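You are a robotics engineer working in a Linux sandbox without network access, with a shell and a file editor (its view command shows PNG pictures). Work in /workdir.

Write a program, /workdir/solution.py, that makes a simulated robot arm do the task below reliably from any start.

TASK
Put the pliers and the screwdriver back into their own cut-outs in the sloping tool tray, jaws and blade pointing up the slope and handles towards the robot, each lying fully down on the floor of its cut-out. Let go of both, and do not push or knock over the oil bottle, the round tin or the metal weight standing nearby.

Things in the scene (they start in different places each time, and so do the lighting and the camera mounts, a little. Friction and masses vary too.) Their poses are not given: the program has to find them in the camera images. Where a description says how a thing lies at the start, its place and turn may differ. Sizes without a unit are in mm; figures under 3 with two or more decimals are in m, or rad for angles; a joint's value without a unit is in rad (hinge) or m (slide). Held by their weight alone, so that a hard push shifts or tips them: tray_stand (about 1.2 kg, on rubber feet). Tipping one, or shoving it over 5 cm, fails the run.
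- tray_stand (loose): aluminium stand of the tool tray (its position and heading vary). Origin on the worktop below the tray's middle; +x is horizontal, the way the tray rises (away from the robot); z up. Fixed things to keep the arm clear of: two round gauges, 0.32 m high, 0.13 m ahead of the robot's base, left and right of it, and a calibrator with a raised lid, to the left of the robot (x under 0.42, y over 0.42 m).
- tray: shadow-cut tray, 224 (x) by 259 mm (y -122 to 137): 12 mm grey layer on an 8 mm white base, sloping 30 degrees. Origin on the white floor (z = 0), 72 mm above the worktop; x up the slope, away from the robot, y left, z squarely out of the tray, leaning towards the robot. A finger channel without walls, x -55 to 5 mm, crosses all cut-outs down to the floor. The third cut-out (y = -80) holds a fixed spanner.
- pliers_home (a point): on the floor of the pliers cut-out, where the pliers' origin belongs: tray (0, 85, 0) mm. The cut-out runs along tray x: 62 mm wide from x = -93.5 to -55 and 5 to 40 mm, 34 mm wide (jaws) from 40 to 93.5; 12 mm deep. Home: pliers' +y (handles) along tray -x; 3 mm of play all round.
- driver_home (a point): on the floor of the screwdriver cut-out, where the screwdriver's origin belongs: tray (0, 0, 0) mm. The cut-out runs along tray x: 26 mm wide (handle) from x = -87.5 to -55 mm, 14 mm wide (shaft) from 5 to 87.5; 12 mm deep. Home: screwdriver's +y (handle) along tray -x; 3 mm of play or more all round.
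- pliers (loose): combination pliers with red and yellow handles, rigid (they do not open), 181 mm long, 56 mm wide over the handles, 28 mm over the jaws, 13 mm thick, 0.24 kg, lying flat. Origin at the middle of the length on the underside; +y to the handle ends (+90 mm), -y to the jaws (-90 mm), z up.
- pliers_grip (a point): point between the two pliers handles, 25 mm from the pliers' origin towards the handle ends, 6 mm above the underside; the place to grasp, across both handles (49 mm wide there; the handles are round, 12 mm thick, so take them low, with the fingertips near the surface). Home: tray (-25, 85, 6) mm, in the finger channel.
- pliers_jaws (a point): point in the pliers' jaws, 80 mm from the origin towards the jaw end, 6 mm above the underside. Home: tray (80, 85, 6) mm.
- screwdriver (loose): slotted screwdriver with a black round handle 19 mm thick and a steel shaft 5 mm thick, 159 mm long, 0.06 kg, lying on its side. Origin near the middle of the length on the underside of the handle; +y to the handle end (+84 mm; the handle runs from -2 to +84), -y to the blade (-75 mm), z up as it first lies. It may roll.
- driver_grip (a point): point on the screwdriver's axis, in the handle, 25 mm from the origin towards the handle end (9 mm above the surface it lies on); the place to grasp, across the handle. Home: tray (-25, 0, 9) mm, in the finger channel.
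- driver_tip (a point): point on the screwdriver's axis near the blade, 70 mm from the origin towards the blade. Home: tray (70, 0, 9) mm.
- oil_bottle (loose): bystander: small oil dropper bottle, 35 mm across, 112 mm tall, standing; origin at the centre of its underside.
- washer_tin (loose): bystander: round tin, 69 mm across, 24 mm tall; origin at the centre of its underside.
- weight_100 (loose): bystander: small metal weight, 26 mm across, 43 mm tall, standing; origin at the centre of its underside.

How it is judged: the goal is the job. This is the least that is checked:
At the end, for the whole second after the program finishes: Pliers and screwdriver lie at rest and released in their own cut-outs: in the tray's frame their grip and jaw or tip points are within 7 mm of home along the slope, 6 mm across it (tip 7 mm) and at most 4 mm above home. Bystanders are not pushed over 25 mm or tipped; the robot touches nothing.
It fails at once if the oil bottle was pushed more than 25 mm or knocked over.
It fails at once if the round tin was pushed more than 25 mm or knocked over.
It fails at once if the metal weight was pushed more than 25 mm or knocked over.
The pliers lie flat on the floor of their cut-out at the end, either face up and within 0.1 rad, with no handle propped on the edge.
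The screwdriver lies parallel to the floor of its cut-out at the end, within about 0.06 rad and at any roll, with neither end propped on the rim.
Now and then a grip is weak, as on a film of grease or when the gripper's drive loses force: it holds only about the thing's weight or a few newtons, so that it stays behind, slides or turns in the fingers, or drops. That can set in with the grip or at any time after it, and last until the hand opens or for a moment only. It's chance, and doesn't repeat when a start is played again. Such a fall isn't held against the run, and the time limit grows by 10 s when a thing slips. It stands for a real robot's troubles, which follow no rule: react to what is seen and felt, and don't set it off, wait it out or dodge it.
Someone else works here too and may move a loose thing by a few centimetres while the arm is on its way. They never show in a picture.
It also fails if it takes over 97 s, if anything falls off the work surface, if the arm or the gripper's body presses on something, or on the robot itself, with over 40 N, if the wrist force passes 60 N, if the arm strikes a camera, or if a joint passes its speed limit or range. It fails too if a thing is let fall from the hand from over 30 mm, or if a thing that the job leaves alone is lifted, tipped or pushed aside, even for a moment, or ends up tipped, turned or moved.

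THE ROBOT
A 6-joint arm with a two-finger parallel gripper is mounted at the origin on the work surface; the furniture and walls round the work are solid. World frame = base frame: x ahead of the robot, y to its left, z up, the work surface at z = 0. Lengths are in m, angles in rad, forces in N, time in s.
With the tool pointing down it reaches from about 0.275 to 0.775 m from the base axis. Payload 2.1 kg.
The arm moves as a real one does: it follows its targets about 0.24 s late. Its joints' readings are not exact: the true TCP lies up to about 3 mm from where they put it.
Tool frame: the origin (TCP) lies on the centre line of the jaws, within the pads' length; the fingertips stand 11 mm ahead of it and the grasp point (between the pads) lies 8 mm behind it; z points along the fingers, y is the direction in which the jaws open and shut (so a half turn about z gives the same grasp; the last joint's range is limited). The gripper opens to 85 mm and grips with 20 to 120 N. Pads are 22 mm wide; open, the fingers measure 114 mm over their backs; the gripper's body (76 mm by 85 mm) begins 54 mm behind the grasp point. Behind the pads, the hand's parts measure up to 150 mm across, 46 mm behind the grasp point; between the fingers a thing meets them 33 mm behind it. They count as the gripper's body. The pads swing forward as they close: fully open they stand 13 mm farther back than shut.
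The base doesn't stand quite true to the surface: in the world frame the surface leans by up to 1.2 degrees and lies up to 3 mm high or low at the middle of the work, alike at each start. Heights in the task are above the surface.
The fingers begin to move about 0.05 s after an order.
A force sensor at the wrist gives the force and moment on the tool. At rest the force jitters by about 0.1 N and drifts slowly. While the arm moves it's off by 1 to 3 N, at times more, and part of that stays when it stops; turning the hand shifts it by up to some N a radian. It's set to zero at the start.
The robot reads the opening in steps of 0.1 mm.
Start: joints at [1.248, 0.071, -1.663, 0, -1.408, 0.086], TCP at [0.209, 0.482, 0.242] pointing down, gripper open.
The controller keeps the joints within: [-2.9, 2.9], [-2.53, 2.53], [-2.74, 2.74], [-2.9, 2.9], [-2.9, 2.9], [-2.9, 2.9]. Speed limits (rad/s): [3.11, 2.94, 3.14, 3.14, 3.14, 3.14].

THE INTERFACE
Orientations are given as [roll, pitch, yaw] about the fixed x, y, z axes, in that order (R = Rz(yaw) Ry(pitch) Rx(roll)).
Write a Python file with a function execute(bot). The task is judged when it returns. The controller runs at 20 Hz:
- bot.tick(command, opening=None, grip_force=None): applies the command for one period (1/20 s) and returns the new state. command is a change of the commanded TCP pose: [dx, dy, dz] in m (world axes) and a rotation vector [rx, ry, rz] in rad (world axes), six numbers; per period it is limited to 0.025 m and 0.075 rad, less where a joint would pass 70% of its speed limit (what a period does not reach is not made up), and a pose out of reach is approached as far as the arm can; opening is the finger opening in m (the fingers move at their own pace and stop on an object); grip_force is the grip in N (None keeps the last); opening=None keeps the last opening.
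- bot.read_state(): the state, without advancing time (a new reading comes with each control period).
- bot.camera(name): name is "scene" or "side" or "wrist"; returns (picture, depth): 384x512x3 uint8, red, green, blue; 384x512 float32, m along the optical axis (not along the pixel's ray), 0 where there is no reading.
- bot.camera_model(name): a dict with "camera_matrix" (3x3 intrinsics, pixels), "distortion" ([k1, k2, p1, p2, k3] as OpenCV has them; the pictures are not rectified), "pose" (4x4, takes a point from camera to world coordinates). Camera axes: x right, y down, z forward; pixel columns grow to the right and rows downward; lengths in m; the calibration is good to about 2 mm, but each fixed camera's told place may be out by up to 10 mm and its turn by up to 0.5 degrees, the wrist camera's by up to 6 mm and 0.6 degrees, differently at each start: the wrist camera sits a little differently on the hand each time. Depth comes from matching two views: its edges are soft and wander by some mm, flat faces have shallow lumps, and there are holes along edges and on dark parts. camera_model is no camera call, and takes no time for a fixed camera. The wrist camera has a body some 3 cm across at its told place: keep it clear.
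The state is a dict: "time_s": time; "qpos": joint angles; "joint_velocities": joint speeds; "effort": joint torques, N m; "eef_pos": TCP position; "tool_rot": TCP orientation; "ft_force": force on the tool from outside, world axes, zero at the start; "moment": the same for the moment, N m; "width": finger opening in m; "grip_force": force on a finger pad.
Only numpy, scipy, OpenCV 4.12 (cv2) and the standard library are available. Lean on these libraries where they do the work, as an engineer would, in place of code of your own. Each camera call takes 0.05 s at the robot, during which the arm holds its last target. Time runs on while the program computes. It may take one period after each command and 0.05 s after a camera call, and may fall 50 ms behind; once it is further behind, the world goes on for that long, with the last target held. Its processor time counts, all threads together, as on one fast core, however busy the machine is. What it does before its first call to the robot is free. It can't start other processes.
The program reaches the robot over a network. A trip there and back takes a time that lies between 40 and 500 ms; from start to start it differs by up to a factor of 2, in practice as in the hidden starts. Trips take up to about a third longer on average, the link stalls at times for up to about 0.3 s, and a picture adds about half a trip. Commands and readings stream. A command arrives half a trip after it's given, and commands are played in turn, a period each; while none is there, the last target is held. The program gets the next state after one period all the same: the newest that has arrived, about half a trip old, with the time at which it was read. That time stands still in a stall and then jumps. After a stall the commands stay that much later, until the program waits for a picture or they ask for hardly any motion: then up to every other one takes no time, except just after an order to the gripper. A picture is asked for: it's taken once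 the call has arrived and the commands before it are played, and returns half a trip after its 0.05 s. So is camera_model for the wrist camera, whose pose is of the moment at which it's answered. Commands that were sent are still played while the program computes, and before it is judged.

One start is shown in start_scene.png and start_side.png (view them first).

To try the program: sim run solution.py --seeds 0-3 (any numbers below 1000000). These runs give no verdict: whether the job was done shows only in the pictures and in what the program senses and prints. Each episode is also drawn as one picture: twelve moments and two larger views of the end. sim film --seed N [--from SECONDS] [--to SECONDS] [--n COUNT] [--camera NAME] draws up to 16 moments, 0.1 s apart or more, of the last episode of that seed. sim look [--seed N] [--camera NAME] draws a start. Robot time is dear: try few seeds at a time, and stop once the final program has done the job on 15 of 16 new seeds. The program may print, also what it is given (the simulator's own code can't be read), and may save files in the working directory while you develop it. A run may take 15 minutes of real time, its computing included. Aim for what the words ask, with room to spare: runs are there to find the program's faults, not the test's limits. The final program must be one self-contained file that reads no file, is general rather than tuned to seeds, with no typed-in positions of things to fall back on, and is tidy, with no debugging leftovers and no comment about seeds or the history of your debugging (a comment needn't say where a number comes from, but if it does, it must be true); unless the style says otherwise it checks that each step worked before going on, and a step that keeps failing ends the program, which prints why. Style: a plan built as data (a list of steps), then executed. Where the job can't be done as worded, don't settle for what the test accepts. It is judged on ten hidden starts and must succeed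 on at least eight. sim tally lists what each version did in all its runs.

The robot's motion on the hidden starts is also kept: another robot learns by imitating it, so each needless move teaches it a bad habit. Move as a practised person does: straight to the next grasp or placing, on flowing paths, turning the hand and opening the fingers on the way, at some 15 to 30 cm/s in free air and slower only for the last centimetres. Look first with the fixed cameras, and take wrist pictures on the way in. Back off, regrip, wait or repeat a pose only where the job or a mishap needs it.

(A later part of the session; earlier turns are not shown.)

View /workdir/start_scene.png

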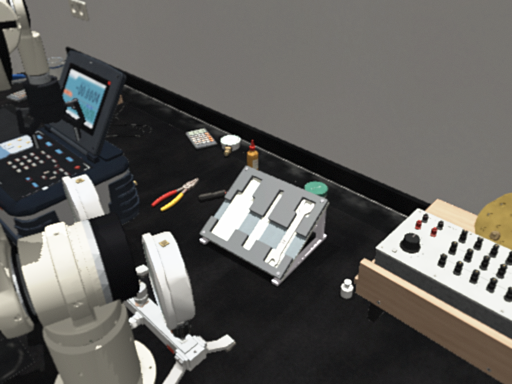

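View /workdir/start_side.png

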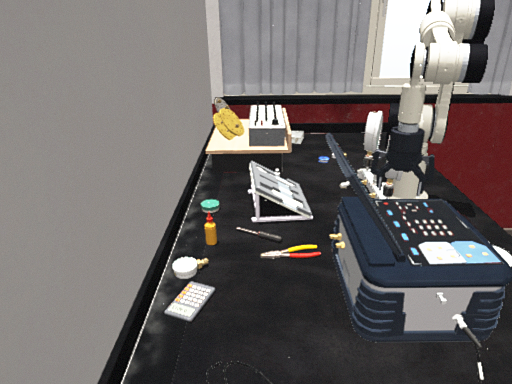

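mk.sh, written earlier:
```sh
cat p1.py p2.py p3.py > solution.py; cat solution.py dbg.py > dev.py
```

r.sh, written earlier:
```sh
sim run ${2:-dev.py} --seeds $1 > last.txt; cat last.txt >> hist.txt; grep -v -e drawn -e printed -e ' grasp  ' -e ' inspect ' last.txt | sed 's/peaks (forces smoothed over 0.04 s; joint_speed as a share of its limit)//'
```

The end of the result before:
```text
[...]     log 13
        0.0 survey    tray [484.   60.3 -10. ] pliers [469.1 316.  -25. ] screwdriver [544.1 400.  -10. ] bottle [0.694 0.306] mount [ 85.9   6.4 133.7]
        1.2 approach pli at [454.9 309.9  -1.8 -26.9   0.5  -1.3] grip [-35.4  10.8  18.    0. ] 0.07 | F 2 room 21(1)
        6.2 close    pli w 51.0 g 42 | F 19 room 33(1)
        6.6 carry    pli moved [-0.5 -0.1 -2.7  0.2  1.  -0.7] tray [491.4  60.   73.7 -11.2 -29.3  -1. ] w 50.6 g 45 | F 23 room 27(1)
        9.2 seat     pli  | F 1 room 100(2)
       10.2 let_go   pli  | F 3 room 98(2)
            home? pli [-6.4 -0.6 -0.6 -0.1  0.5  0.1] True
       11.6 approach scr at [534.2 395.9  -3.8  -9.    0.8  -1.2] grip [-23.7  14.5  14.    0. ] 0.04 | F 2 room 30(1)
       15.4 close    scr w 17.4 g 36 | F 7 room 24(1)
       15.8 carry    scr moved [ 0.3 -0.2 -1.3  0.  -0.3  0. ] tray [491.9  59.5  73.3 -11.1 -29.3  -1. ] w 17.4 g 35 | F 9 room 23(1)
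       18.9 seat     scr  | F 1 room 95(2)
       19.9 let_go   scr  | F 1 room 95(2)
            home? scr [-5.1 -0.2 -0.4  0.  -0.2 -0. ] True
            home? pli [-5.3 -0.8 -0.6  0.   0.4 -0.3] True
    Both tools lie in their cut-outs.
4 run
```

```bash
cd /workdir; cat > tr2.py <<'E'
from rp import *
import sys
for k in map(int,sys.argv[1:]):
    V,log,pics,models=load(k);p0=pics[2][3]['eef_pos'];C=p0+np.cumsum([c[:3] for c,_,_ in log],0)
    for i,(c,kk,s) in enumerate(log):
        if kk.get('opening')==0.0:
            v=[v for v in V if v.s['time_s']<s['time_s']][-1];tab=find_table(v,np.eye(4))
            for j in range(i+4,i+16,1):
                s=log[j][2];h=inv(tab)@hand_pose(s)
                print(round(s['time_s'],2),np.round((s['eef_pos']-C[i])*1e3,1),'tip gap %.1f'%(apply(h,pad_corners(s['width']))[:,2].min()*1e3),np.round(s['ft_force'],1),np.round(s['moment'],2),round(s['width']*1e3,1),round(s['grip_force']))
            print()
E
python tr2.py 14 12
```

```text
6.12 [0.2 0.2 2.1] tip gap 4.9 [ 0.5  0.5 -0.3] [-0.02 -0.12 -0.  ] 40.0 0
6.17 [0.1 0.2 1.4] tip gap 3.4 [ 0.5  0.4 -0.2] [-0.02 -0.1  -0.  ] 32.9 0
6.22 [0.1 0.2 1. ] tip gap 2.4 [ 0.4  0.5 -0.2] [-0.03 -0.12  0.  ] 25.4 0
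6.28 [0.1 0.2 0.9] tip gap 1.9 [ 0.2 -0.7 10.5] [-0.02  0.23  0.01] 18.0 17
6.32 [0.2 0.2 0.9] tip gap 1.9 [ 1.1  1.1 11.3] [ 0.14  0.21 -0.04] 17.5 36
6.37 [0.2 0.2 0.9] tip gap 1.9 [ 0.8  1.1 12.1] [ 0.12  0.28 -0.03] 17.5 36
6.42 [0.2 0.3 0.9] tip gap 1.9 [ 0.6  1.  12.3] [ 0.1   0.29 -0.03] 17.5 36
6.47 [0.2 0.3 0.9] tip gap 1.9 [ 0.4  0.9 12.4] [ 0.09  0.34 -0.01] 17.5 36
6.53 [0.2 0.3 0.9] tip gap 1.9 [ 0.4  0.9 12.6] [ 0.08  0.35 -0.01] 17.5 36
6.58 [0.2 0.3 0.9] tip gap 1.9 [ 0.3  0.9 12.5] [ 0.07  0.38 -0.02] 17.5 36
6.62 [0.2 0.3 0.9] tip gap 1.9 [ 0.3  0.9 12.6] [ 0.07  0.37 -0.02] 17.5 36
6.67 [0.2 0.3 0.9] tip gap 2.0 [0.2 0.8 9.1] [ 0.04  0.27 -0.01] 17.5 36

15.72 [0.2 0.2 1.3] tip gap 5.5 [0.3 0.5 0. ] [-0.01 -0.18  0.01] 68.7 0
15.78 [0.2 0.2 1.1] tip gap 3.5 [ 0.4  0.5 -0.1] [ 0.   -0.17  0.02] 61.8 0
15.82 [0.2 0.2 0.9] tip gap 1.7 [-0.2 -1.8  1.7] [-0.33  0.    0.1 ] 54.5 1
15.87 [0.3 0.2 1.2] tip gap 1.4 [ 1.6  0.2 17.8] [-0.11  0.62 -0.02] 51.4 44
15.93 [0.3 0.3 1.3] tip gap 1.5 [ 0.4 -1.1 14.1] [-0.37  0.62  0.06] 51.3 44
15.97 [0.3 0.3 1.3] tip gap 1.5 [ 0.2 -1.1 14.3] [-0.36  0.62  0.07] 51.3 44
16.02 [0.3 0.3 1.3] tip gap 1.5 [ 0.2 -1.2 14.2] [-0.37  0.64  0.04] 51.3 44
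16.07 [0.3 0.3 1.3] tip gap 1.5 [ 0.1 -1.  14.2] [-0.36  0.63  0.06] 51.3 44
16.12 [0.3 0.3 1.3] tip gap 1.5 [ 0.2 -1.  14.2] [-0.36  0.64  0.05] 51.3 44
16.18 [0.3 0.3 1.3] tip gap 1.5 [ 0.2 -1.1 14.1] [-0.36  0.62  0.04] 51.3 44
16.23 [0.3 0.3 1.4] tip gap 1.6 [ 0.8 -0.9  9.4] [-0.29  0.25  0.03] 51.3 45
16.27 [0.3 0.3 1.6] tip gap 1.8 [1.2 0.3 0.6] [-0.06 -0.29  0.04] 51.2 47

6.38 [0.1 0.2 1.7] tip gap 6.1 [-0.7 -0.8 -0.5] [ 0.07 -0.23  0.03] 70.0 0
6.43 [0.2 0.2 1.3] tip gap 5.4 [-0.5 -0.7 -0.3] [ 0.08 -0.23  0.02] 68.7 0
6.49 [0.2 0.3 1. ] tip gap 3.1 [-0.3 -0.6 -0.1] [ 0.08 -0.22  0.03] 60.6 0
6.53 [0.2 0.3 0.9] tip gap 1.7 [-0.3 -0.4  0.1] [ 0.16 -0.19 -0.01] 54.5 0
6.58 [0.3 0.3 1.1] tip gap 1.3 [ 1.6 -0.4 16.1] [-0.12  0.47  0.04] 51.0 44
6.63 [0.3 0.3 1.2] tip gap 1.3 [-0.1 -0.5 15.3] [-0.14  0.69  0.02] 51.0 45
6.67 [0.3 0.3 1.2] tip gap 1.3 [-0.  -0.8 15.2] [-0.15  0.69  0.02] 51.0 45
6.73 [0.3 0.3 1.2] tip gap 1.3 [-0.1 -0.8 15.2] [-0.15  0.69  0.02] 51.0 45
6.78 [0.3 0.3 1.2] tip gap 1.3 [ 0.  -0.8 15.2] [-0.14  0.69  0.04] 51.0 45
6.83 [0.3 0.3 1.2] tip gap 1.3 [-0.  -0.7 15.2] [-0.14  0.69  0.03] 51.0 45
6.89 [0.3 0.3 1.2] tip gap 1.3 [-0.1 -0.7 15.2] [-0.13  0.69  0.01] 51.0 45
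6.93 [0.3 0.3 1.2] tip gap 1.3 [-0.  -0.7 15.2] [-0.11  0.68  0.03] 51.0 45

16.25 [0.2 0.1 1.8] tip gap 3.3 [-1.1 -0.7 -0.2] [-0.13 -0.24  0.02] 40.0 0
16.3 [0.2 0.1 1.4] tip gap 2.8 [-1.3 -0.7 -0.3] [-0.12 -0.25  0.03] 39.4 0
16.35 [0.2 0.1 1.1] tip gap 2.2 [-1.3 -0.9 -0.3] [-0.13 -0.24  0.03] 32.9 0
16.4 [0.2 0.2 0.9] tip gap 1.9 [-1.2 -0.8 -0.2] [-0.12 -0.24  0.04] 25.4 0
16.46 [0.2 0.2 0.9] tip gap 1.9 [-1.2 -3.3  8.9] [-0.18  0.32  0.18] 17.2 37
16.51 [0.3 0.3 0.9] tip gap 1.9 [ 0.6 -1.8  8.4] [ 0.02 -0.05  0.04] 17.2 35
16.55 [0.3 0.3 0.9] tip gap 1.9 [ 0.6 -2.   8.3] [ 0.01 -0.04  0.03] 17.2 34
16.6 [0.3 0.3 0.9] tip gap 1.9 [ 0.4 -1.9  8.4] [0.01 0.   0.04] 17.2 34
16.65 [0.3 0.3 0.9] tip gap 1.9 [ 0.5 -2.   8.2] [-0.01 -0.02  0.03] 17.2 34
16.71 [0.3 0.3 0.9] tip gap 1.9 [ 0.3 -2.   8.4] [0.   0.   0.05] 17.2 34
16.76 [0.3 0.3 0.9] tip gap 1.9 [ 0.1 -2.3  8.5] [-0.01  0.02  0.06] 17.2 34
16.79 [0.3 0.3 0.9] tip gap 1.9 [ 0.3 -2.1  8.5] [-0.02  0.01  0.06] 17.2 34
```

```bash
cd /workdir; python - <<'E'
s=open('p3.py').read()
s=s.replace('''"""Go down round the handle and close."""''','''"""Go down round the handle, aiming a little low, as the arm is slow over its last millimetre."""''')
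s=s.replace("self.go_down(lying @ self.grip.frame,","self.go_down(lying @ pose(z=-0.8 * MM) @ self.grip.frame,")
s=s.replace("(6.8 * MM, 6 * MM, 3.5 * MM)","(8 * MM, 6 * MM, 3.5 * MM)")
open('p3.py','w').write(s)
E
cat > injA.py <<'E'

_seat=Job.seat;_done=set()
def seat(job,tool):
    if tool in _done: return _seat(job,tool)
    _done.add(tool);r=np.random.default_rng(int(job.tray[0,3]*1e5)+len(_done))
    off=pose(r.uniform(-.02,.02),r.choice([-1,1])*r.uniform(.006,.03),.016,yaw=r.uniform(-.25,.25));print('   INJECT',_f(off))
    job.lying[tool]=job.home(tool);job.go_down(job.home(tool)@off@inv(job.held),job.tray[:3,2],3,None)
Job.seat=seat;STOW=tuple(seat if a is _seat else a for a in STOW);REMEDIES={k:tuple(seat if a is _seat else a for a in v) for k,v in REMEDIES.items()}
E
sh mk.sh; cat solution.py injA.py dbg.py > devA.py; sh r.sh 12-14 devA.py
```

```text
seed 12: ran (45.21 s, 1.88 s of it while the program computed)
  : {'wrist_N': 12.54, 'joint_speed': 0.34}
    log 15
        0.0 survey    tray [506.9  60.   -6.6] pliers [520.1 493.  -20. ] screwdriver [547.1 289.   -5. ] bottle [0.735 0.315] mount [ 79.1   4.4 128.6]
        1.6 approach scr at [542.9 283.5  -3.4  -3.3   0.8  -0.3] grip [-24.2  13.9  10.    0. ] 0.04 | F 2 room 21(1)
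        7.0 close    scr w 17.5 g 37 | F 14 room 71(1)
        7.5 carry    scr moved [-0.1 -0.  -0.1  0.  -0.2  0. ] tray [509.3  74.2  72.3  -8.  -29.3  -0. ] w 17.5 g 35 | F 15 room 43(1)
       INJECT [-15.3   9.4  16.    5.    0.    0. ]
       10.4 seat     scr  | F 1 room 69(2)
       11.5 let_go   scr  | F 2 room 65(2)
            fit [0.3  0.98] [472.4  81.7  34.7 -14.9  -9.6   2.7]
    13.1 s, inspect, screwdriver: it does not lie in its cut-out
            fit [0.54 0.98] [497.9 -70.3   9.7 -93.2  -6.1  -0.8]
       13.1 find     scr at [376.8  96.2  19.   -3.9 -14.6  -2.2] grip [-24.2  13.9  10.    0. ] 0.04
       13.7 approach scr at [375.7  94.5  19.3  -3.8 -13.8  -2.2] grip [-24.2  13.9  10.    0. ] 0.04 | F 2 room 67(2)
       17.1 close    scr w 17.5 g 36 | F 4 room 33(2)
       17.6 carry    scr moved [ 0.1 -0.1 -0.1  0.   0.1  0. ] tray [509.3  74.5  72.2  -8.1 -29.2  -0. ] w 17.5 g 36 | F 5 room 33(2)
       20.1 seat     scr  | F 1 room 81(2)
       21.1 let_go   scr  | F 1 room 80(2)
            home? scr [-5.1  1.7 -0.5  1.  -0.2  0. ] True
       22.7 approach pli at [520.5 488.1  -5.5 -23.2   0.5  -0.8] grip [-17.5  11.6  24.    0. ] 0.07 | F 2 room 30(1)
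       27.3 close    pli w 46.7 g 42 | F 12 room 21(1)
       27.9 carry    pli moved [-0.1 -0.1 -0.7 -0.1  0.5  0.3] tray [508.7  74.1  71.5  -8.1 -29.3  -0.2] w 46.5 g 41 | F 16 room 21(1)
       INJECT [-18.3   6.8  16.    3.3   0.    0. ]
       31.1 seat     pli  | F 1 room 92(1)
       32.1 let_go   pli  | F 3 room 92(1)
            fit [0.14 0.98] [544.9 150.3  17.4 -13.   17.9  33.3]
    33.9 s, inspect, pliers: it does not lie in its cut-out
            fit [0.78 0.91] [349.6 188.1   7.4  -2.5 -18.6  -4.6]
       33.9 find     pli at [348.  188.8  15.6  -2.6 -10.1  -0.2] grip [-17.5  11.6  24.    0. ] 0.07
       34.4 approach pli at [348.2 186.8  16.   -2.6 -11.5  -0.2] grip [-36.2   9.9  12.    0. ] 0.07 | F 2 room 42(2)
       37.9 close    pli w 52.4 g 46 | F 25 room 26(2)
       38.4 carry    pli moved [-0.5 -0.1 -1.8 -0.3  1.7  0.4] tray [508.6  74.2  71.3  -8.1 -29.2  -0. ] w 51.7 g 47 | F 28 room 26(2)
       40.9 seat     pli  | F 1 room 69(2)
       41.9 let_go   pli  | F 4 room 67(2)
            home? pli [-5.3 -0.  -0.7  0.1  0.5 -0. ] True
            home? scr [-5.4  1.8 -0.6  0.9 -0.3  0. ] True
    Both tools lie in their cut-outs.
seed 13: ran (40.6 s, 1.51 s of it while the program computed)
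  : {'wrist_N': 18.59, 'joint_speed': 0.44}; upsets: ['pliers was moved 32 mm at 3.7 s']
    log 17
        0.0 survey    tray [578.3  82.7  -5.7] pliers [568.1 403.  -20. ] screwdriver [424.1 286.   20. ] bottle [0.729 0.316] mount [ 81.3   7.7 129.4]
        1.3 approach scr at [429.5 287.   -2.9  19.2   0.6  -0.5] grip [-24.8  14.1   2.    6. ] 0.04 | F 2 room 21(1)
        5.9 close    scr w 17.5 g 36 | F 11 room 23(1)
        6.4 carry    scr moved [-1.3  0.7  0.4 -0.3 -0.2  6. ] tray [581.4  83.1  70.6  -6.  -29.6  -0.5] w 17.5 g 34 | F 13 room 23(1)
       INJECT [14.6 12.1 16.  13.8  0.   0. ]
        9.4 seat     scr  | F 1 room 83(2)
       10.7 let_go   scr  | F 1 room 99(2)
            home? scr [-4.9  7.9  4.5  5.7 -3.8  0. ] False
    12.2 s, inspect, screwdriver: it does not lie in its cut-out
            fit [0.57 0.08] [555.6 366.8  -0.2 -12.8  -1.4  -0.4]
            home? scr [-5.1  7.7  4.5  5.7 -3.8 -0. ] False
       12.2 find     scr at [576.   91.8  72.    0.9 -33.3  -3.9] grip [-24.8  14.1   2.    6. ] 0.04
            home? scr [-5.6  7.7  4.5  5.8 -3.9  0.1] False
       12.6 approach scr at [575.5  91.3  71.8   0.9 -33.3  -3.9] grip [-24.2  13.9  10.    0. ] 0.04 | F 1 room 105(2)
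       15.6 close    scr w 17.5 g 37 | F 4 room 101(2)
       16.1 carry    scr moved [-0.4 -0.2  0.2 -0.1  0.1 -0. ] tray [581.5  83.   70.6  -5.9 -29.6  -0.7] w 17.5 g 36 | F 7 room 102(2)
       17.9 seat     scr  | F 1 room 132(2)
       18.8 let_go   scr  | F 1 room 132(2)
            home? scr [-5.4  0.5 -0.3 -0.1 -0.3  0. ] True
       20.4 approach pli at [554.9 376.7  -5.1 -18.7   0.2  -1.1] grip [-36.2   9.9  12.    0. ] 0.07 | F 2 room 32(1)
       24.8 close    pli w 52.1 g 44 | F 21 room 25(1)
       25.2 carry    pli moved [-0.9 -0.2 -3.2 -0.   2.4 -0.2] tray [580.8  82.6  70.8  -5.9 -29.6  -0.7] w 51.6 g 48 | F 24 room 25(1)
       INJECT [ 9.4 29.2 16.   3.1  0.   0. ]
       28.0 seat     pli  | F 1 room 77(1)
       29.1 let_go   pli  | F 3 room 76(1)
            fit [0.25 1.  ] [577.8 167.9  61.1   3.4 -39.8  32. ]
    30.6 s, inspect, pliers: it does not lie in its cut-out
            fit [0.27 0.87] [710.7 437.7   5.6  15.6   8.5 -17.7]
       30.6 find     pli at [581.6 202.6  75.1   1.4 -33.7  14.1] grip [-36.2   9.9  12.    0. ] 0.07
       31.0 approach pli at [581.8 201.7  74.9   1.  -33.6  14.3] grip [-18.7  10.5  16.    0. ] 0.061 | F 1 room 76(1)
       34.1 close    pli w 48.2 g 39 | F 26 room 148(1)
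       34.5 carry    pli moved [-2.  -0.2 -1.5  0.2  1.5 -1.2] tray [580.7  82.8  70.6  -5.9 -29.6  -0.7] w 47.0 g 46 | F 30 room 99(1)
       36.5 seat     pli  | F 1 room 97(1)
       37.5 let_go   pli  | F 4 room 103(1)
            home? pli [-5.2 -0.2 -0.7 -0.   0.4 -0.1] True
            home? scr [-4.7  0.7 -0.5  0.1 -0.6  0. ] True
    Both tools lie in their cut-outs.
seed 14: ran (40.08 s, 1.62 s of it while the program computed)
  : {'wrist_N': 16.23, 'joint_speed': 0.32}
    log 16
        0.0 survey    tray [531.2  84.4   9. ] pliers [568.  291.9  15. ] screwdriver [577.  414.9 -30. ] bottle [0.727 0.239] mount [ 83.8   6.2 131. ]
        1.2 approach pli at [561.3 291.2  -3.7  10.7   0.7  -0.2] grip [-36.2   9.9  12.    0. ] 0.07 | F 2 room 21(1)
        6.3 close    pli w 51.7 g 44 | F 16 room 73(1)
        6.7 carry    pli moved [-1.5 -0.1 -1.7 -0.2  1.3 -0.1] tray [532.9  72.9  71.4   7.5 -29.3   0.1] w 51.5 g 47 | F 18 room 33(1)
       INJECT [-9.1 29.6 16.  -8.2  0.   0. ]
        9.3 seat     pli  | F 1 room 75(2)
       10.5 let_go   pli  | F 2 room 74(2)
            fit [0.25 0.99] [523.6 153.   18.8   6.9   7.9  38.1]
    11.9 s, inspect, pliers: it does not lie in its cut-out
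            fit [0.49 0.93] [568.4 401.4   2.1 141.2  -3.    9.8]
       11.9 find     pli at [382.6 168.2  21.5 -13.3 -14.4  -0.1] grip [-36.2   9.9  12.    0. ] 0.07
       12.4 approach pli at [382.9 166.6  21.2 -13.5 -15.2   0.2] grip [-36.2   9.9  12.    0. ] 0.07 | F 2 room 60(2)
       15.7 close    pli w 52.0 g 45 | F 13 room 32(2)
       16.1 carry    pli moved [-0.3 -0.1 -1.1 -0.3  0.7  0.4] tray [533.3  72.9  71.5   7.5 -29.3   0.1] w 51.7 g 47 | F 12 room 32(2)
       18.3 seat     pli  | F 1 room 85(2)
       19.3 let_go   pli  | F 2 room 83(2)
            home? pli [-5.6  0.1 -0.7  0.1  0.4 -0.4] True
       20.7 approach scr at [571.4 414.9  -5.2 -29.4   0.3  -0.6] grip [-24.2  13.9  10.    0. ] 0.04 | F 2 room 29(1)
       24.7 close    scr w 17.5 g 37 | F 12 room 31(1)
       25.2 carry    scr moved [-0.2  0.  -0.   0.1 -0.2  0. ] tray [533.7  72.7  72.2   7.5 -29.4   0.1] w 17.5 g 35 | F 13 room 30(1)
       INJECT [ 4.2  6.5 16.   4.5  0.   0. ]
       28.4 seat     scr  | F 1 room 124(2)
       29.4 let_go   scr  | F 1 room 123(2)
            home? scr [-5.4  7.9  4.5  6.3 -4.2 -0. ] False
    30.8 s, inspect, screwdriver: it does not lie in its cut-out
            fit [0.44 0.99] [493.6 -71.   10.6 -82.1  -9.8  -0.8]
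            home? scr [-5.4  7.9  4.4  6.2 -4.1  0. ] False
       30.8 find     scr at [526.   80.1  73.7  14.9 -33.3  -3.5] grip [-24.2  13.9  10.    0. ] 0.04
            home? scr [-5.3  7.8  4.4  6.2 -4.1 -0.1] False
       31.3 approach scr at [525.8  80.   73.5  14.9 -33.3  -3.5] grip [-24.2  13.9  10.    0. ] 0.04 | F 1 room 104(2)
       33.9 close    scr w 17.5 g 39 | F 5 room 91(2)
       34.3 carry    scr moved [-0.9  0.  -0.1 -0.   0.4 -0. ] tray [533.7  73.   72.2   7.6 -29.3   0.1] w 17.5 g 36 | F 7 room 91(2)
       36.1 seat     scr  | F 1 room 121(2)
       37.1 let_go   scr  | F 2 room 120(2)
            home? scr [-5.2  0.7 -0.5  0.7 -0.3  0. ] True
            home? pli [-4.8  0.  -0.6  0.1  0.5 -0. ] True
    Both tools lie in their cut-outs.
3 run
```

```bash
cd /workdir; grep -h ' approach ' hist.txt | awk '{print $3,$5,$6,$7,$8,$9}' | tr -d '[' | awk '{print $1,$2,$3,$5}' | sort -u | awk '$3>380' | column -c 200; cat > fm.py <<'E'
from rp import *
home=pose(.53,.07,.072,0,-30*DEG)
for tool in TOOLS:
  for yaw in (-30,0,15,30):
    print(tool.name,yaw)
    for x in (.56,.53,.50,.47,.44):
        r=[]
        for y in (.52,.49,.46,.43,.40,.36,.32):
            L=pose(x,y,-.004,yaw*DEG);g=choose_grip(tool,L,home@pose(y=tool.home_y),list(FIXTURES),NO_CLOUD)
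            if g is None: r.append('      --      ');continue
            v=f(g.frame);c=clearances(np.array([L@pose(z=z)@g.frame for z in (0,.03,.06,.09)]),hand_balls(g.opening),FIXTURES).min()
            r.append(f'{v[0]:4.0f} l{v[4]:2.0f} c{c*1e3:3.0f} ')
        print('  ',x,'|'.join(r))
E
python fm.py
```

```text
pliers -30
   0.56  -28 l24 c 19 | -35 l22 c 24 | -35 l18 c 27 | -36 l14 c 26 | -36 l14 c 33 | -36 l10 c 30 | -36 l10 c 53 
   0.53  -17 l26 c 21 | -28 l24 c 22 | -35 l22 c 28 | -35 l20 c 30 | -35 l18 c 30 | -36 l14 c 31 | -36 l10 c 29 
   0.5  -16 l30 c 21 | -17 l26 c 24 | -34 l24 c 19 | -34 l24 c 25 | -35 l22 c 28 | -36 l16 c 18 | -36 l12 c 21 
   0.47  -16 l30 c  7 | -17 l28 c 16 | -17 l26 c 16 | -27 l26 c 18 | -28 l24 c 24 | -35 l20 c 17 | -35 l18 c 34 
   0.44       --      | -16 l30 c  6 | -16 l30 c 11 | -17 l28 c 15 | -17 l26 c 24 | -34 l24 c 18 | -35 l22 c 32 
pliers 0
   0.56       --      | -18 l24 c 18 | -35 l22 c 23 | -36 l16 c 25 | -36 l14 c 29 | -36 l10 c 25 | -36 l10 c 49 
   0.53       --      | -17 l26 c  8 | -18 l24 c 22 | -35 l22 c 25 | -35 l18 c 23 | -36 l16 c 28 | -36 l10 c 24 
   0.5       --      | -16 l30 c  4 | -17 l28 c 17 | -28 l24 c 20 | -35 l22 c 16 | -35 l20 c 22 | -36 l14 c 18 
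   0.47       --      |      --      | -16 l30 c  7 | -17 l28 c 20 | -18 l24 c 14 | -34 l24 c 17 | -35 l20 c 22 
   0.44       --      |      --      |      --      | -16 l30 c  9 | -16 l30 c 17 | -17 l26 c 16 | -28 l24 c 22 
pliers 15
   0.56       --      |      --      | -18 l22 c 12 | -35 l22 c 25 | -36 l14 c 25 | -36 l10 c 21 | -36 l10 c 46 
   0.53       --      |      --      | -17 l26 c  4 | -18 l24 c 19 | -35 l20 c 25 | -35 l18 c 25 | -36 l12 c 27 
   0.5       --      |      --      |      --      | -17 l28 c 11 | -28 l24 c 19 | -35 l22 c 16 | -35 l18 c 26 
   0.47       --      |      --      |      --      |      --      | -17 l28 c 14 | -17 l26 c 19 | -34 l24 c 24 
   0.44       --      |      --      |      --      |      --      | -16 l30 c  2 | -16 l30 c 10 | -17 l26 c 17 
pliers 30
   0.56       --      |      --      | -36 l30 c -4 | -35 l22 c 10 | -36 l16 c 23 | -36 l12 c 21 | -36 l10 c 41 
   0.53       --      |      --      |      --      | -27 l28 c  1 | -35 l22 c 13 | -35 l20 c 20 | -36 l14 c 27 
   0.5       --      |      --      |      --      |      --      | -37 l26 c -1 | -18 l24 c 21 | -35 l22 c 18 
   0.47       --      |      --      |      --      |      --      |      --      | -16 l30 c 13 | -17 l28 c 15 
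   0.44       --      |      --      |      --      |      --      |      --      |      --      |      --      
screwdriver -30
   0.56  -22 l22 c 24 | -23 l20 c 25 | -23 l16 c 29 | -24 l12 c 27 | -24 l12 c 33 | -24 l10 c 40 | -24 l10 c 65 
   0.53  -21 l24 c 19 | -22 l22 c 28 | -23 l20 c 29 | -23 l18 c 31 | -23 l16 c 29 | -24 l12 c 31 | -24 l10 c 41 
   0.5  -10 l26 c 20 | -11 l24 c 22 | -22 l22 c 20 | -22 l22 c 26 | -23 l20 c 28 | -23 l16 c 30 | -24 l10 c 22 
   0.47   -9 l30 c 20 | -10 l28 c 21 | -11 l26 c 22 | -11 l24 c 22 | -22 l22 c 25 | -23 l20 c 29 | -23 l16 c 34 
   0.44       --      | -10 l30 c 11 |  -8 l27 c 21 | -10 l26 c 19 | -11 l24 c 18 | -22 l22 c 19 | -23 l20 c 33 
screwdriver 0
   0.56  -21 l20 c 27 | -22 l20 c 25 | -23 l14 c 29 | -24 l14 c 26 | -24 l12 c 30 | -24 l10 c 34 | -24 l10 c 57 
   0.53  -20 l23 c 24 | -22 l18 c 26 | -23 l18 c 23 | -23 l20 c 26 | -23 l16 c 24 | -24 l14 c 29 | -24 l10 c 33 
   0.5   -9 l25 c 19 | -21 l22 c 21 | -21 l24 c 25 | -22 l20 c 21 | -22 l22 c 27 | -23 l18 c 24 | -24 l12 c 19 
   0.47   -8 l29 c 13 |  -9 l25 c 22 | -20 l23 c 19 | -10 l24 c 24 | -21 l24 c 25 | -23 l18 c 21 | -23 l18 c 22 
   0.44       --      |  -8 l29 c 17 |  -8 l27 c 21 |  -9 l25 c 23 | -21 l22 c 16 | -22 l22 c 15 | -23 l18 c 25 
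screwdriver 15
   0.56  -21 l22 c 20 | -23 l12 c 24 | -23 l16 c 23 | -24 l10 c 28 | -24 l12 c 26 | -24 l10 c 29 | -24 l10 c 51 
   0.53   -9 l23 c 13 | -21 l22 c 25 | -23 l14 c 30 | -23 l16 c 27 | -23 l18 c 25 | -23 l16 c 26 | -24 l10 c 28 
   0.5   -8 l27 c  4 |  -9 l23 c 17 | -21 l20 c 25 | -22 l22 c 22 | -22 l20 c 25 | -23 l14 c 25 | -23 l16 c 26 
   0.47       --      |  -8 l29 c 12 |  -9 l23 c 21 | -21 l22 c 18 | -21 l20 c 23 | -22 l22 c 25 | -23 l14 c 25 
   0.44       --      |      --      |  -8 l27 c 11 |  -9 l25 c 17 |  -9 l23 c 19 | -21 l20 c 23 | -22 l20 c 19 
screwdriver 30
   0.56  -22 l18 c  4 | -23 l14 c 21 | -24 l10 c 37 | -24 l10 c 27 | -24 l14 c 23 | -24 l10 c 22 | -24 l10 c 44 
   0.53       --      | -20 l23 c  9 | -23 l14 c 25 | -24 l10 c 26 | -23 l14 c 22 | -24 l10 c 29 | -24 l10 c 21 
   0.5       --      |      --      |  -9 l23 c 15 | -22 l18 c 27 | -22 l20 c 18 | -23 l18 c 22 | -24 l10 c 29 
   0.47       --      |      --      |  -8 l27 c  2 | -20 l23 c 16 | -21 l22 c 19 | -23 l14 c 22 | -23 l18 c 21 
   0.44       --      |      --      |      --      |  -8 l27 c  5 |  -9 l25 c 14 | -21 l20 c 13 | -23 l14 c 25 
bash: column: command not found
```

```bash
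cd /workdir; python - <<'E'
def rep(s,a,b,n=1):
    assert s.count(a)>=1,a
    return s.replace(a,b)
s=open('p1.py').read()
a=s.index('@dataclass(frozen=True');b=s.index('def about_axis')
s=s[:a]+'''# A place to take a tool: where along it, the pads' gap when closed on it, and the openings to go down with.
Hold = namedtuple("Hold", "x width openings")


@dataclass(frozen=True, eq=False)
class Tool:
    name: str
    shape: Shape
    home_y: float        # of its cut-out, in the tray
    tip_x: float         # of the jaws' or the blade's end
    axis_z: float        # height of the handle's axis
    round: bool          # may be taken and laid down at any roll
    full_score: float    # of a clear match in a fixed camera
    force: float
    tip_gap: float       # between the fingertips and the surface that it lies on
    holds: tuple         # the best first


TRAY = Shape(draw_tray, 150 * MM, rim=12 * MM, most_turn=15 * DEG)
TRAY_SLOPE = 30 * DEG
TRAY_HEIGHT = 72 * MM
CHANNEL = (-55 * MM, 5 * MM)

PLIERS = Tool("pliers", Shape(draw_pliers, 105 * MM, rim=8 * MM, most_turn=np.pi),
              home_y=0.085, tip_x=0.0905, axis_z=0.006, round=False, full_score=1.4, force=55.0, tip_gap=0.0003,
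              holds=(Hold(-0.034, 0.051, (0.070, 0.061)), Hold(-0.040, 0.052, (0.070, 0.061)),
                     Hold(-0.021, 0.047, (0.068, 0.059)), Hold(-0.062, 0.052, (0.070, 0.061)),
                     Hold(0.035, 0.021, (0.044, 0.034))))
DRIVER = Tool("screwdriver", Shape(draw_driver, 100 * MM, rim=10 * MM, most_turn=np.pi),
              home_y=0.0, tip_x=0.0845, axis_z=0.0093, round=True, full_score=0.85, force=35.0, tip_gap=0.001,
              holds=(Hold(-0.025, 0.017, (0.040, 0.028)), Hold(-0.014, 0.017, (0.040, 0.028)),
                     Hold(-0.038, 0.017, (0.040, 0.028)), Hold(-0.065, 0.017, (0.040, 0.028)),
                     Hold(0.025, 0.004, (0.022,))))
TOOLS = (PLIERS, DRIVER)


'''+s[b:]
open('p1.py','w').write(s)

s=open('p2.py').read()
s=rep(s,"(tool.tip_x, tool.width / 2, tool.shape.top)","(tool.tip_x, tool.holds[0].width / 2, tool.shape.top)")
a=s.index('def grip_frame');b=s.index('def plan_path')
s=s[:a]+'''def lowest_pad(in_tool, width):
    """Height of the fingertips over a tool's underside, with the hand at the given frame in the tool's."""
    return apply(in_tool, pad_corners(width))[:, 2].min()


def fits_channel(in_tool, width):
    """Whether the pads will stand in the tray's finger channel when the tool is at home."""
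    along = apply(in_tool, pad_corners(width))[:, 0]
    return along.min() > CHANNEL[0] + 2.5 * MM and along.max() < CHANNEL[1] - 2 * MM


Grip = namedtuple("Grip", "frame width opening seats cost")     # frame: the hand's in the tool's


def list_grips(tool):
    """The ways to take a tool, the cheapest first.

    The hand leans out over the tool, which keeps the wrist off the calibrator's lid, and off
    the gauges at the tray.  A grip that cannot seat the tool only serves to move it into the open.
    """
    grips = []
    for hold, lean, roll in product(tool.holds, range(0, 32, 2), (0, -6, 6, -12, 12) if tool.round else (0,)):
        for rank, opening in enumerate(hold.openings):
            frame = pose(hold.x, 0, tool.axis_z, roll=roll * DEG) @ pose(pitch=lean * DEG)
            lowest = min(lowest_pad(frame, hold.width), lowest_pad(frame, opening))
            frame = frame @ pose(z=(tool.tip_gap - lowest) / frame[2, 2])
            seats = fits_channel(frame, hold.width)
            cost = (abs(lean - 10) / 12 + (max(lean - 20, 0) / 3) ** 2 + (roll / 8) ** 2 + rank
                    + (abs(hold.x - tool.holds[0].x) / 0.01 if seats else 15))
            grips.append(Grip(frame, hold.width, opening, seats, cost))
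    return sorted(grips, key=lambda grip: grip.cost)


GRIPS = {tool: list_grips(tool) for tool in TOOLS}


def choose_grip(tool, lying, home, blocks, cloud):
    """The cheapest grip that leaves room both where the tool lies and at its home, or None."""
    def crowding(room, wanted, least):
        return np.where(room < least, np.inf, (4 * np.maximum(wanted - room, 0) / wanted) ** 2)

    best, best_cost = None, np.inf
    for start in range(0, len(GRIPS[tool]), 40):
        grips = GRIPS[tool][start:start + 40]
        if grips[0].cost >= best_cost:
            break
        frames = np.array([grip.frame for grip in grips])
        bases = [lying @ pose(z=z) for z in (0, 0.03, 0.06, 0.09)] + [home @ pose(z=0.065)]
        room = clearances(np.concatenate([base @ frames for base in bases]), hand_balls(grips[0].opening), blocks)
        room = room.min(axis=1).reshape(len(bases), -1)
        room[-1, [not grip.seats for grip in grips]] = np.inf
        costs = [grip.cost for grip in grips] + crowding(room.min(axis=0), 0.025, 0.008)
        for index in np.argsort(costs):
            if costs[index] < best_cost:
                room = hand_room(np.array(bases[:2]) @ frames[index], grips[index].opening, cloud).min()
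                cost = costs[index] + crowding(room, 0.007, 0.0)
                if cost < best_cost:
                    best, best_cost = grips[index], cost
    return best


'''+s[b:]
open('p2.py','w').write(s)

s=open('p3.py').read()
s=rep(s,"hand_balls(tool.width), FIXTURES","hand_balls(self.grip.width), FIXTURES")
s=rep(s,"if not fits_channel(tool, in_tool) or lowest_pad(tool, in_tool) < -4 * MM or room < 8 * MM:","if not fits_channel(in_tool, self.grip.width) or lowest_pad(in_tool, self.grip.width) < -4 * MM or room < 8 * MM:")
s=rep(s,"if tool is None else tool.width, held)","if tool is None else self.grip.width, held)")
s=rep(s,'''            if holding and self.arm.state["width"] < 0.7 * holding.width:
                self.arm.set_gripper(holding.openings[0])
''','''            if holding and self.arm.state["width"] < 0.65 * self.grip.width:
                self.arm.set_gripper(self.grip.opening)
''')
s=s.replace("holding=tool","holding=True").replace("holding=None","holding=False")
s=rep(s,'''abs(state["width"] - tool.width) > 7 * MM''','''abs(state["width"] / self.grip.width - 1) > 0.35''')
s=rep(s,'''        if not fits_channel(tool, self.grip.frame):
            raise Mishap("there was room only for a grip at the handle's end", "askew")''','''        if not self.grip.seats:
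            raise Mishap("it lies too tight for a grip that can seat it", "askew")''')
s=rep(s,"lowest_pad(tool, inv(self.held))","lowest_pad(inv(self.held), self.grip.width)")
s=rep(s,"MM - lowest_pad(tool, in_tool)","MM - lowest_pad(in_tool, self.grip.width)")
s=rep(s,"tool.width + 16 * MM","self.grip.width + 16 * MM");s=rep(s,"tool.width + 8 * MM","self.grip.width + 8 * MM")
s=rep(s,"self.arm.set_gripper(tool.openings[0])","self.arm.set_gripper(GRIPS[tool][0].opening)")
s=rep(s,'''        room = np.min([clearances(spots @ frame, hand_balls(tool.openings[0], apply(inv(frame), tool.shape.body[::12])),
                                  blocks).min(axis=1) for frame in (in_tool, min(GRIPS[tool], key=lambda g: g.cost).frame)],
                      axis=0)
''','''        room = np.inf
        for frame in (in_tool, GRIPS[tool][0].frame):
            balls = hand_balls(GRIPS[tool][0].opening, apply(inv(frame), tool.shape.body[::12]))
            for height in (0, 0.05):
                room = np.minimum(room, clearances(spots @ pose(z=height) @ frame, balls, blocks).min(axis=1))
''')
s=rep(s,'''            grip = choose_grip(tool, expected, self.home(tool), self.standing_blocks(), NO_CLOUD) or GRIPS[tool][-1]
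''','''            grip = choose_grip(tool, expected, self.home(tool), self.standing_blocks(), NO_CLOUD) or GRIPS[tool][0]
''')
s=rep(s,"np.arange(0, 0.1, 0.01)","np.arange(0, 0.13, 0.01)")
s=rep(s,'''        self.travel(shifted(arc[0], 0.012 * UP)''','''        self.way_out = 0.055 * UP
        self.travel(shifted(arc[0], 0.012 * UP)''')
# tools that do not lie flat on the worktop: anything just above their underside counts
s=rep(s,"(local[..., 2] > 5 * MM)","(local[..., 2] > least)")
s=rep(s,'''        local = view.in_frame(frame)[::2, ::2]
''','''        least = 2 * MM if self.on_table(frame) is None else 5 * MM
        local = view.in_frame(frame)[::2, ::2]
''')
open('p3.py','w').write(s)
E
cat > injB.py <<'E'

_grasp=Job.grasp;_close=Job.close;_done=set()
def close(job,tool):
    _close(job,tool)
    if tool not in _done and tool is PLIERS:
        _done.add(tool);L=job.lying[tool];G=job.real
        job.arm.follow(np.array([job.arm.target,target_of(L@pose(z=.06)@job.grip.frame),target_of(L@pose(z=.085)@G.frame)]),.15)
        job.grip=G;job.held=inv(G.frame);job.way_out=NO_OFFSET
def grasp(job,tool):
    if tool not in _done and tool is PLIERS:
        job.real=job.grip;fr=pose(-.034,0,.006,pitch=-17*DEG);fr=fr@pose(z=(.0005-lowest_pad(fr,.051))/fr[2,2]);job.grip=job.grip._replace(frame=fr)
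        print('   INJECT droop; room',clearances(np.array([job.lying[tool]@pose(z=z)@fr for z in (0,.04,.08)]),hand_balls(.07),FIXTURES).min())
    _grasp(job,tool)
Job.grasp=grasp;Job.close=close;_m={_grasp:grasp,_close:close};FETCH=tuple(_m.get(a,a) for a in FETCH);REMEDIES={k:tuple(_m.get(a,a) for a in v) for k,v in REMEDIES.items()}
E
cat > injC.py <<'E'

_cg=choose_grip;_n_calls=Counter()
def choose_grip(tool,*a):
    _n_calls[tool]+=1
    if _n_calls[tool]>2: return _cg(tool,*a)
    keep=GRIPS[tool];GRIPS[tool]=[g for g in keep if g.frame[0,3]>.01]
    try: return _cg(tool,*a)
    finally: GRIPS[tool]=keep
E
sh mk.sh; sed -i 's/for tool in TOOLS:/for tool in TOOLS[:1]:/' fm.py; python fm.py | tail -12; cat solution.py injB.py dbg.py > devB.py; cat solution.py injC.py dbg.py > devC.py; sh r.sh 6-6 devB.py; sh r.sh 15-16 devC.py
```

```text
pliers 15
   0.56       --      |      --      | -18 l24 c 16 | -32 l20 c 22 | -33 l14 c 28 | -33 l10 c 23 | -33 l10 c 48 
   0.53       --      |      --      | -17 l28 c  8 | -18 l24 c 19 | -32 l20 c 26 | -32 l18 c 27 | -33 l12 c 30 
   0.5       --      |      --      |      --      | -17 l28 c 11 | -18 l22 c 19 | -32 l22 c 18 | -32 l18 c 28 
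   0.47       --      |      --      |      --      |  39 l24 c 10 | -18 l26 c 10 | -18 l26 c 19 | -18 l22 c 26 
   0.44       --      |      --      |      --      |      --      |  39 l24 c 12 |  38 l22 c 20 | -18 l26 c 17 
pliers 30
   0.56       --      |      --      |      --      | -32 l22 c 11 | -33 l16 c 24 | -33 l14 c 28 | -33 l10 c 43 
   0.53       --      |      --      |      --      |      --      | -32 l22 c 13 | -32 l20 c 23 | -33 l12 c 23 
   0.5       --      |      --      |      --      |      --      |  38 l22 c  9 | -18 l24 c 21 | -32 l22 c 19 
   0.47       --      |      --      |      --      |      --      |      --      | -17 l28 c  9 | -18 l26 c 11 
   0.44       --      |      --      |      --      |      --      |      --      |      --      |  39 l26 c 20 
seed 6: stopped at 6.97 s: the arm or the gripper's body pressed on something with over 40 N (arm wrist1 on calibrator_c29) (6.97 s, 0.38 s of it while the program computed)
  : {'wrist_N': 4.18, 'joint_speed': 0.27}
    log 18
        0.0 survey    tray [588.9  57.   -2. ] pliers [586. 319.  -5.] screwdriver [535. 433.  20.] bottle [0.757 0.273] mount [ 81.1   6.7 127.8]
        1.6 approach pli at [588.3 311.1  -4.7 -11.5   0.8  -0.5] grip [-33.3   9.8  10.    0. ] 0.07 | F 3 room 21(1)
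       INJECT droop; room -0.03752656066643366
1 run
seed 15: ran (39.49 s, 1.0 s of it while the program computed)
  : {'wrist_N': 17.88, 'joint_speed': 0.38}
    log 19
        0.0 survey    tray [521.4  46.6 -10.7] pliers [484. 313. -15.] screwdriver [517.  462.9  10. ] bottle [0.71 0.22] mount [ 79.9  -0.6 128. ]
        1.5 approach pli at [487.7 309.7  -3.6 -14.4   1.1  -0.5] grip [36.2 13.1 10.   0. ] 0.044 | F 2 room 21(1)
        6.6 close    pli w 42.0 g 0 | F 15 room 67(4)
    8.5 s, close, pliers: the fingers did not close on the handle
        8.5 find     pli at [495.8 307.9  -3.1 -14.3   1.1  -0.5] grip [36.2 13.1 10.   0. ] 0.044 | F 1 room 67(4)
       10.2 approach pli at [495.2 307.3  -3.9 -14.3   1.1  -0.5] grip [-33.1  10.1  12.    0. ] 0.07 | F 1 room 37(1)
       13.2 close    pli w 51.3 g 54 | F 18 room 30(1)
       13.7 carry    pli moved [ 0.4 -0.1 -2.1 -0.2  1.6  0.1] tray [520.   50.4  70.  -11.  -28.8  -0.1] w 51.1 g 58 | F 23 room 28(1)
       16.3 seat     pli  | F 2 room 87(2)
       17.3 let_go   pli  | F 4 room 85(2)
            home? pli [-5.1  0.1 -0.6  0.1  0.5 -0.3] True
       18.8 approach scr at [523.1 454.9  -5.8  12.    1.4  -0.3] grip [26.7 16.1 13.9  6.2] 0.022 | F 2 room 30(1)
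       23.1 close    scr w 2.9 g 35 | F 2 room 26(1)
    23.6 s, close, screwdriver: it lies too tight for a grip that can seat it
       23.6 put_down scr  | F 3 room 26(1)
    24.5 s, put_down, screwdriver: it slipped out of the fingers
            fit [0.68 0.7 ] [ 497.3  450.6   -2.1 -164.7   -6.5   -0.1]
       24.5 find     scr at [529.4 458.7  -5.1   9.1   1.2  -0.1] grip [26.7 16.1 13.9  6.2] 0.022 | F 2 room 39(1)
       28.0 approach scr at [529.4 456.6  -6.2   9.    1.4  -0.4] grip [-22.2  16.8  19.9   6.4] 0.04 | F 2 room 44(1)
       31.4 close    scr w 17.4 g 38 | F 9 room 23(1)
       32.0 carry    scr moved [ 1.1  0.8  0.2 -0.1 -0.3  6. ] tray [520.9  50.   71.  -11.  -28.9  -0.3] w 17.4 g 34 | F 9 room 23(1)
       35.4 seat     scr  | F 1 room 155(2)
       36.4 let_go   scr  | F 1 room 155(2)
            home? scr [-5.  -0.5 -0.3  0.  -0.4 -0. ] True
            home? pli [-5.1  0.1 -0.6  0.   0.6 -0.2] True
    Both tools lie in their cut-outs.
seed 16: ran (44.94 s, 1.02 s of it while the program computed)
  : {'wrist_N': 17.99, 'joint_speed': 0.37}; upsets: ['pliers was moved 20 mm at 4.0 s']
    log 20
        0.0 survey    tray [488.5 120.3  -3.2] pliers [544. 433.   5.] screwdriver [556. 337.  10.] bottle [0.693 0.343] mount [ 84.1   3.7 128.6]
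        1.7 approach scr at [550.8 340.2  -3.2  10.4   1.   -0.5] grip [25.  12.2  0.   0. ] 0.022 | F 3 room 21(1)
        7.1 close    scr w 3.0 g 34 | F 2 room 21(4)
    7.6 s, close, screwdriver: it lies too tight for a grip that can seat it
        7.6 put_down scr  | F 3 room 21(4)
        9.8 let_go   scr  | F 1 room 15(4)
       10.6 approach scr at [538.9 339.4  -3.1   0.2   0.9  -0.7] grip [-24.2  13.9  10.    0. ] 0.04 | F 2 room 21(4)
       13.5 close    scr w 17.5 g 36 | F 12 room 31(1)
       14.1 carry    scr moved [ 0.2 -0.2 -0.8 -0.  -0.2 -0. ] tray [481.8 112.6  72.4  -4.  -29.1  -0.5] w 17.5 g 35 | F 13 room 29(1)
       17.1 seat     scr  | F 1 room 56(2)
       18.1 let_go   scr  | F 1 room 53(2)
            home? scr [-5.1 -0.1 -0.3  0.1 -0.4  0. ] True
       19.8 approach pli at [558.9 435.2  -4.6   1.6   0.9  -0.7] grip [36.2 13.1 10.   0. ] 0.044 | F 3 room 30(1)
       24.3 close    pli w 43.3 g 0 | F 3 room 37(1)
    26.1 s, close, pliers: the fingers did not close on the handle
       26.1 find     pli at [566.2 435.5  -4.1   1.3   0.9  -0.7] grip [36.2 13.1 10.   0. ] 0.044 | F 1 room 37(1)
       27.9 approach pli at [565.9 434.8  -4.5   1.3   0.9  -0.8] grip [-32.6  10.7  16.    0. ] 0.07 | F 1 room 43(1)
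       30.9 close    pli w 50.4 g 54 | F 20 room 23(1)
       31.5 carry    pli moved [ 0.  0. -0.  0.  0.  0.] tray [481.2 112.5  73.2  -4.  -29.1  -0.5] w 29.6 g 9 | F 20 room 23(1)
    31.8 s, carry, pliers: it slipped out of the fingers
       31.8 find     pli at [443.1 436.2  -2.6  -2.6   0.8  -0.8] grip [-32.6  10.7  16.    0. ] 0.07 | F 19 room 23(1)
       32.9 approach pli at [442.2 435.4  -2.8  -2.6   0.8  -0.9] grip [38.5 14.7 22.   0. ] 0.044 | F 2 room 27(1)
       36.1 close    pli w 44.0 g 0 | F 19 room 19(1)
    37.9 s, close, pliers: the fingers did not close on the handle
       37.9 find     pli at [450.9 434.9  -2.8  -2.8   0.8  -0.9] grip [38.5 14.7 22.   0. ] 0.044 | F 1 room 19(1)
       39.7 approach pli at [450.5 434.2  -3.3  -2.8   0.8  -0.9] grip [-17.4  12.9  28.    0. ] 0.068 | F 1 room 26(1)
       42.8 close    pli w 44.9 g 53 | F 16 room 10(1)
       43.3 carry    pli moved [0. 0. 0. 0. 0. 0.] tray [481.2 112.5  73.2  -4.  -29.1  -0.5] w 44.9 g 53
    43.3 s, carry, pliers: there is no clear way for the arm
    Giving up: there is no clear way for the arm.
2 run
```

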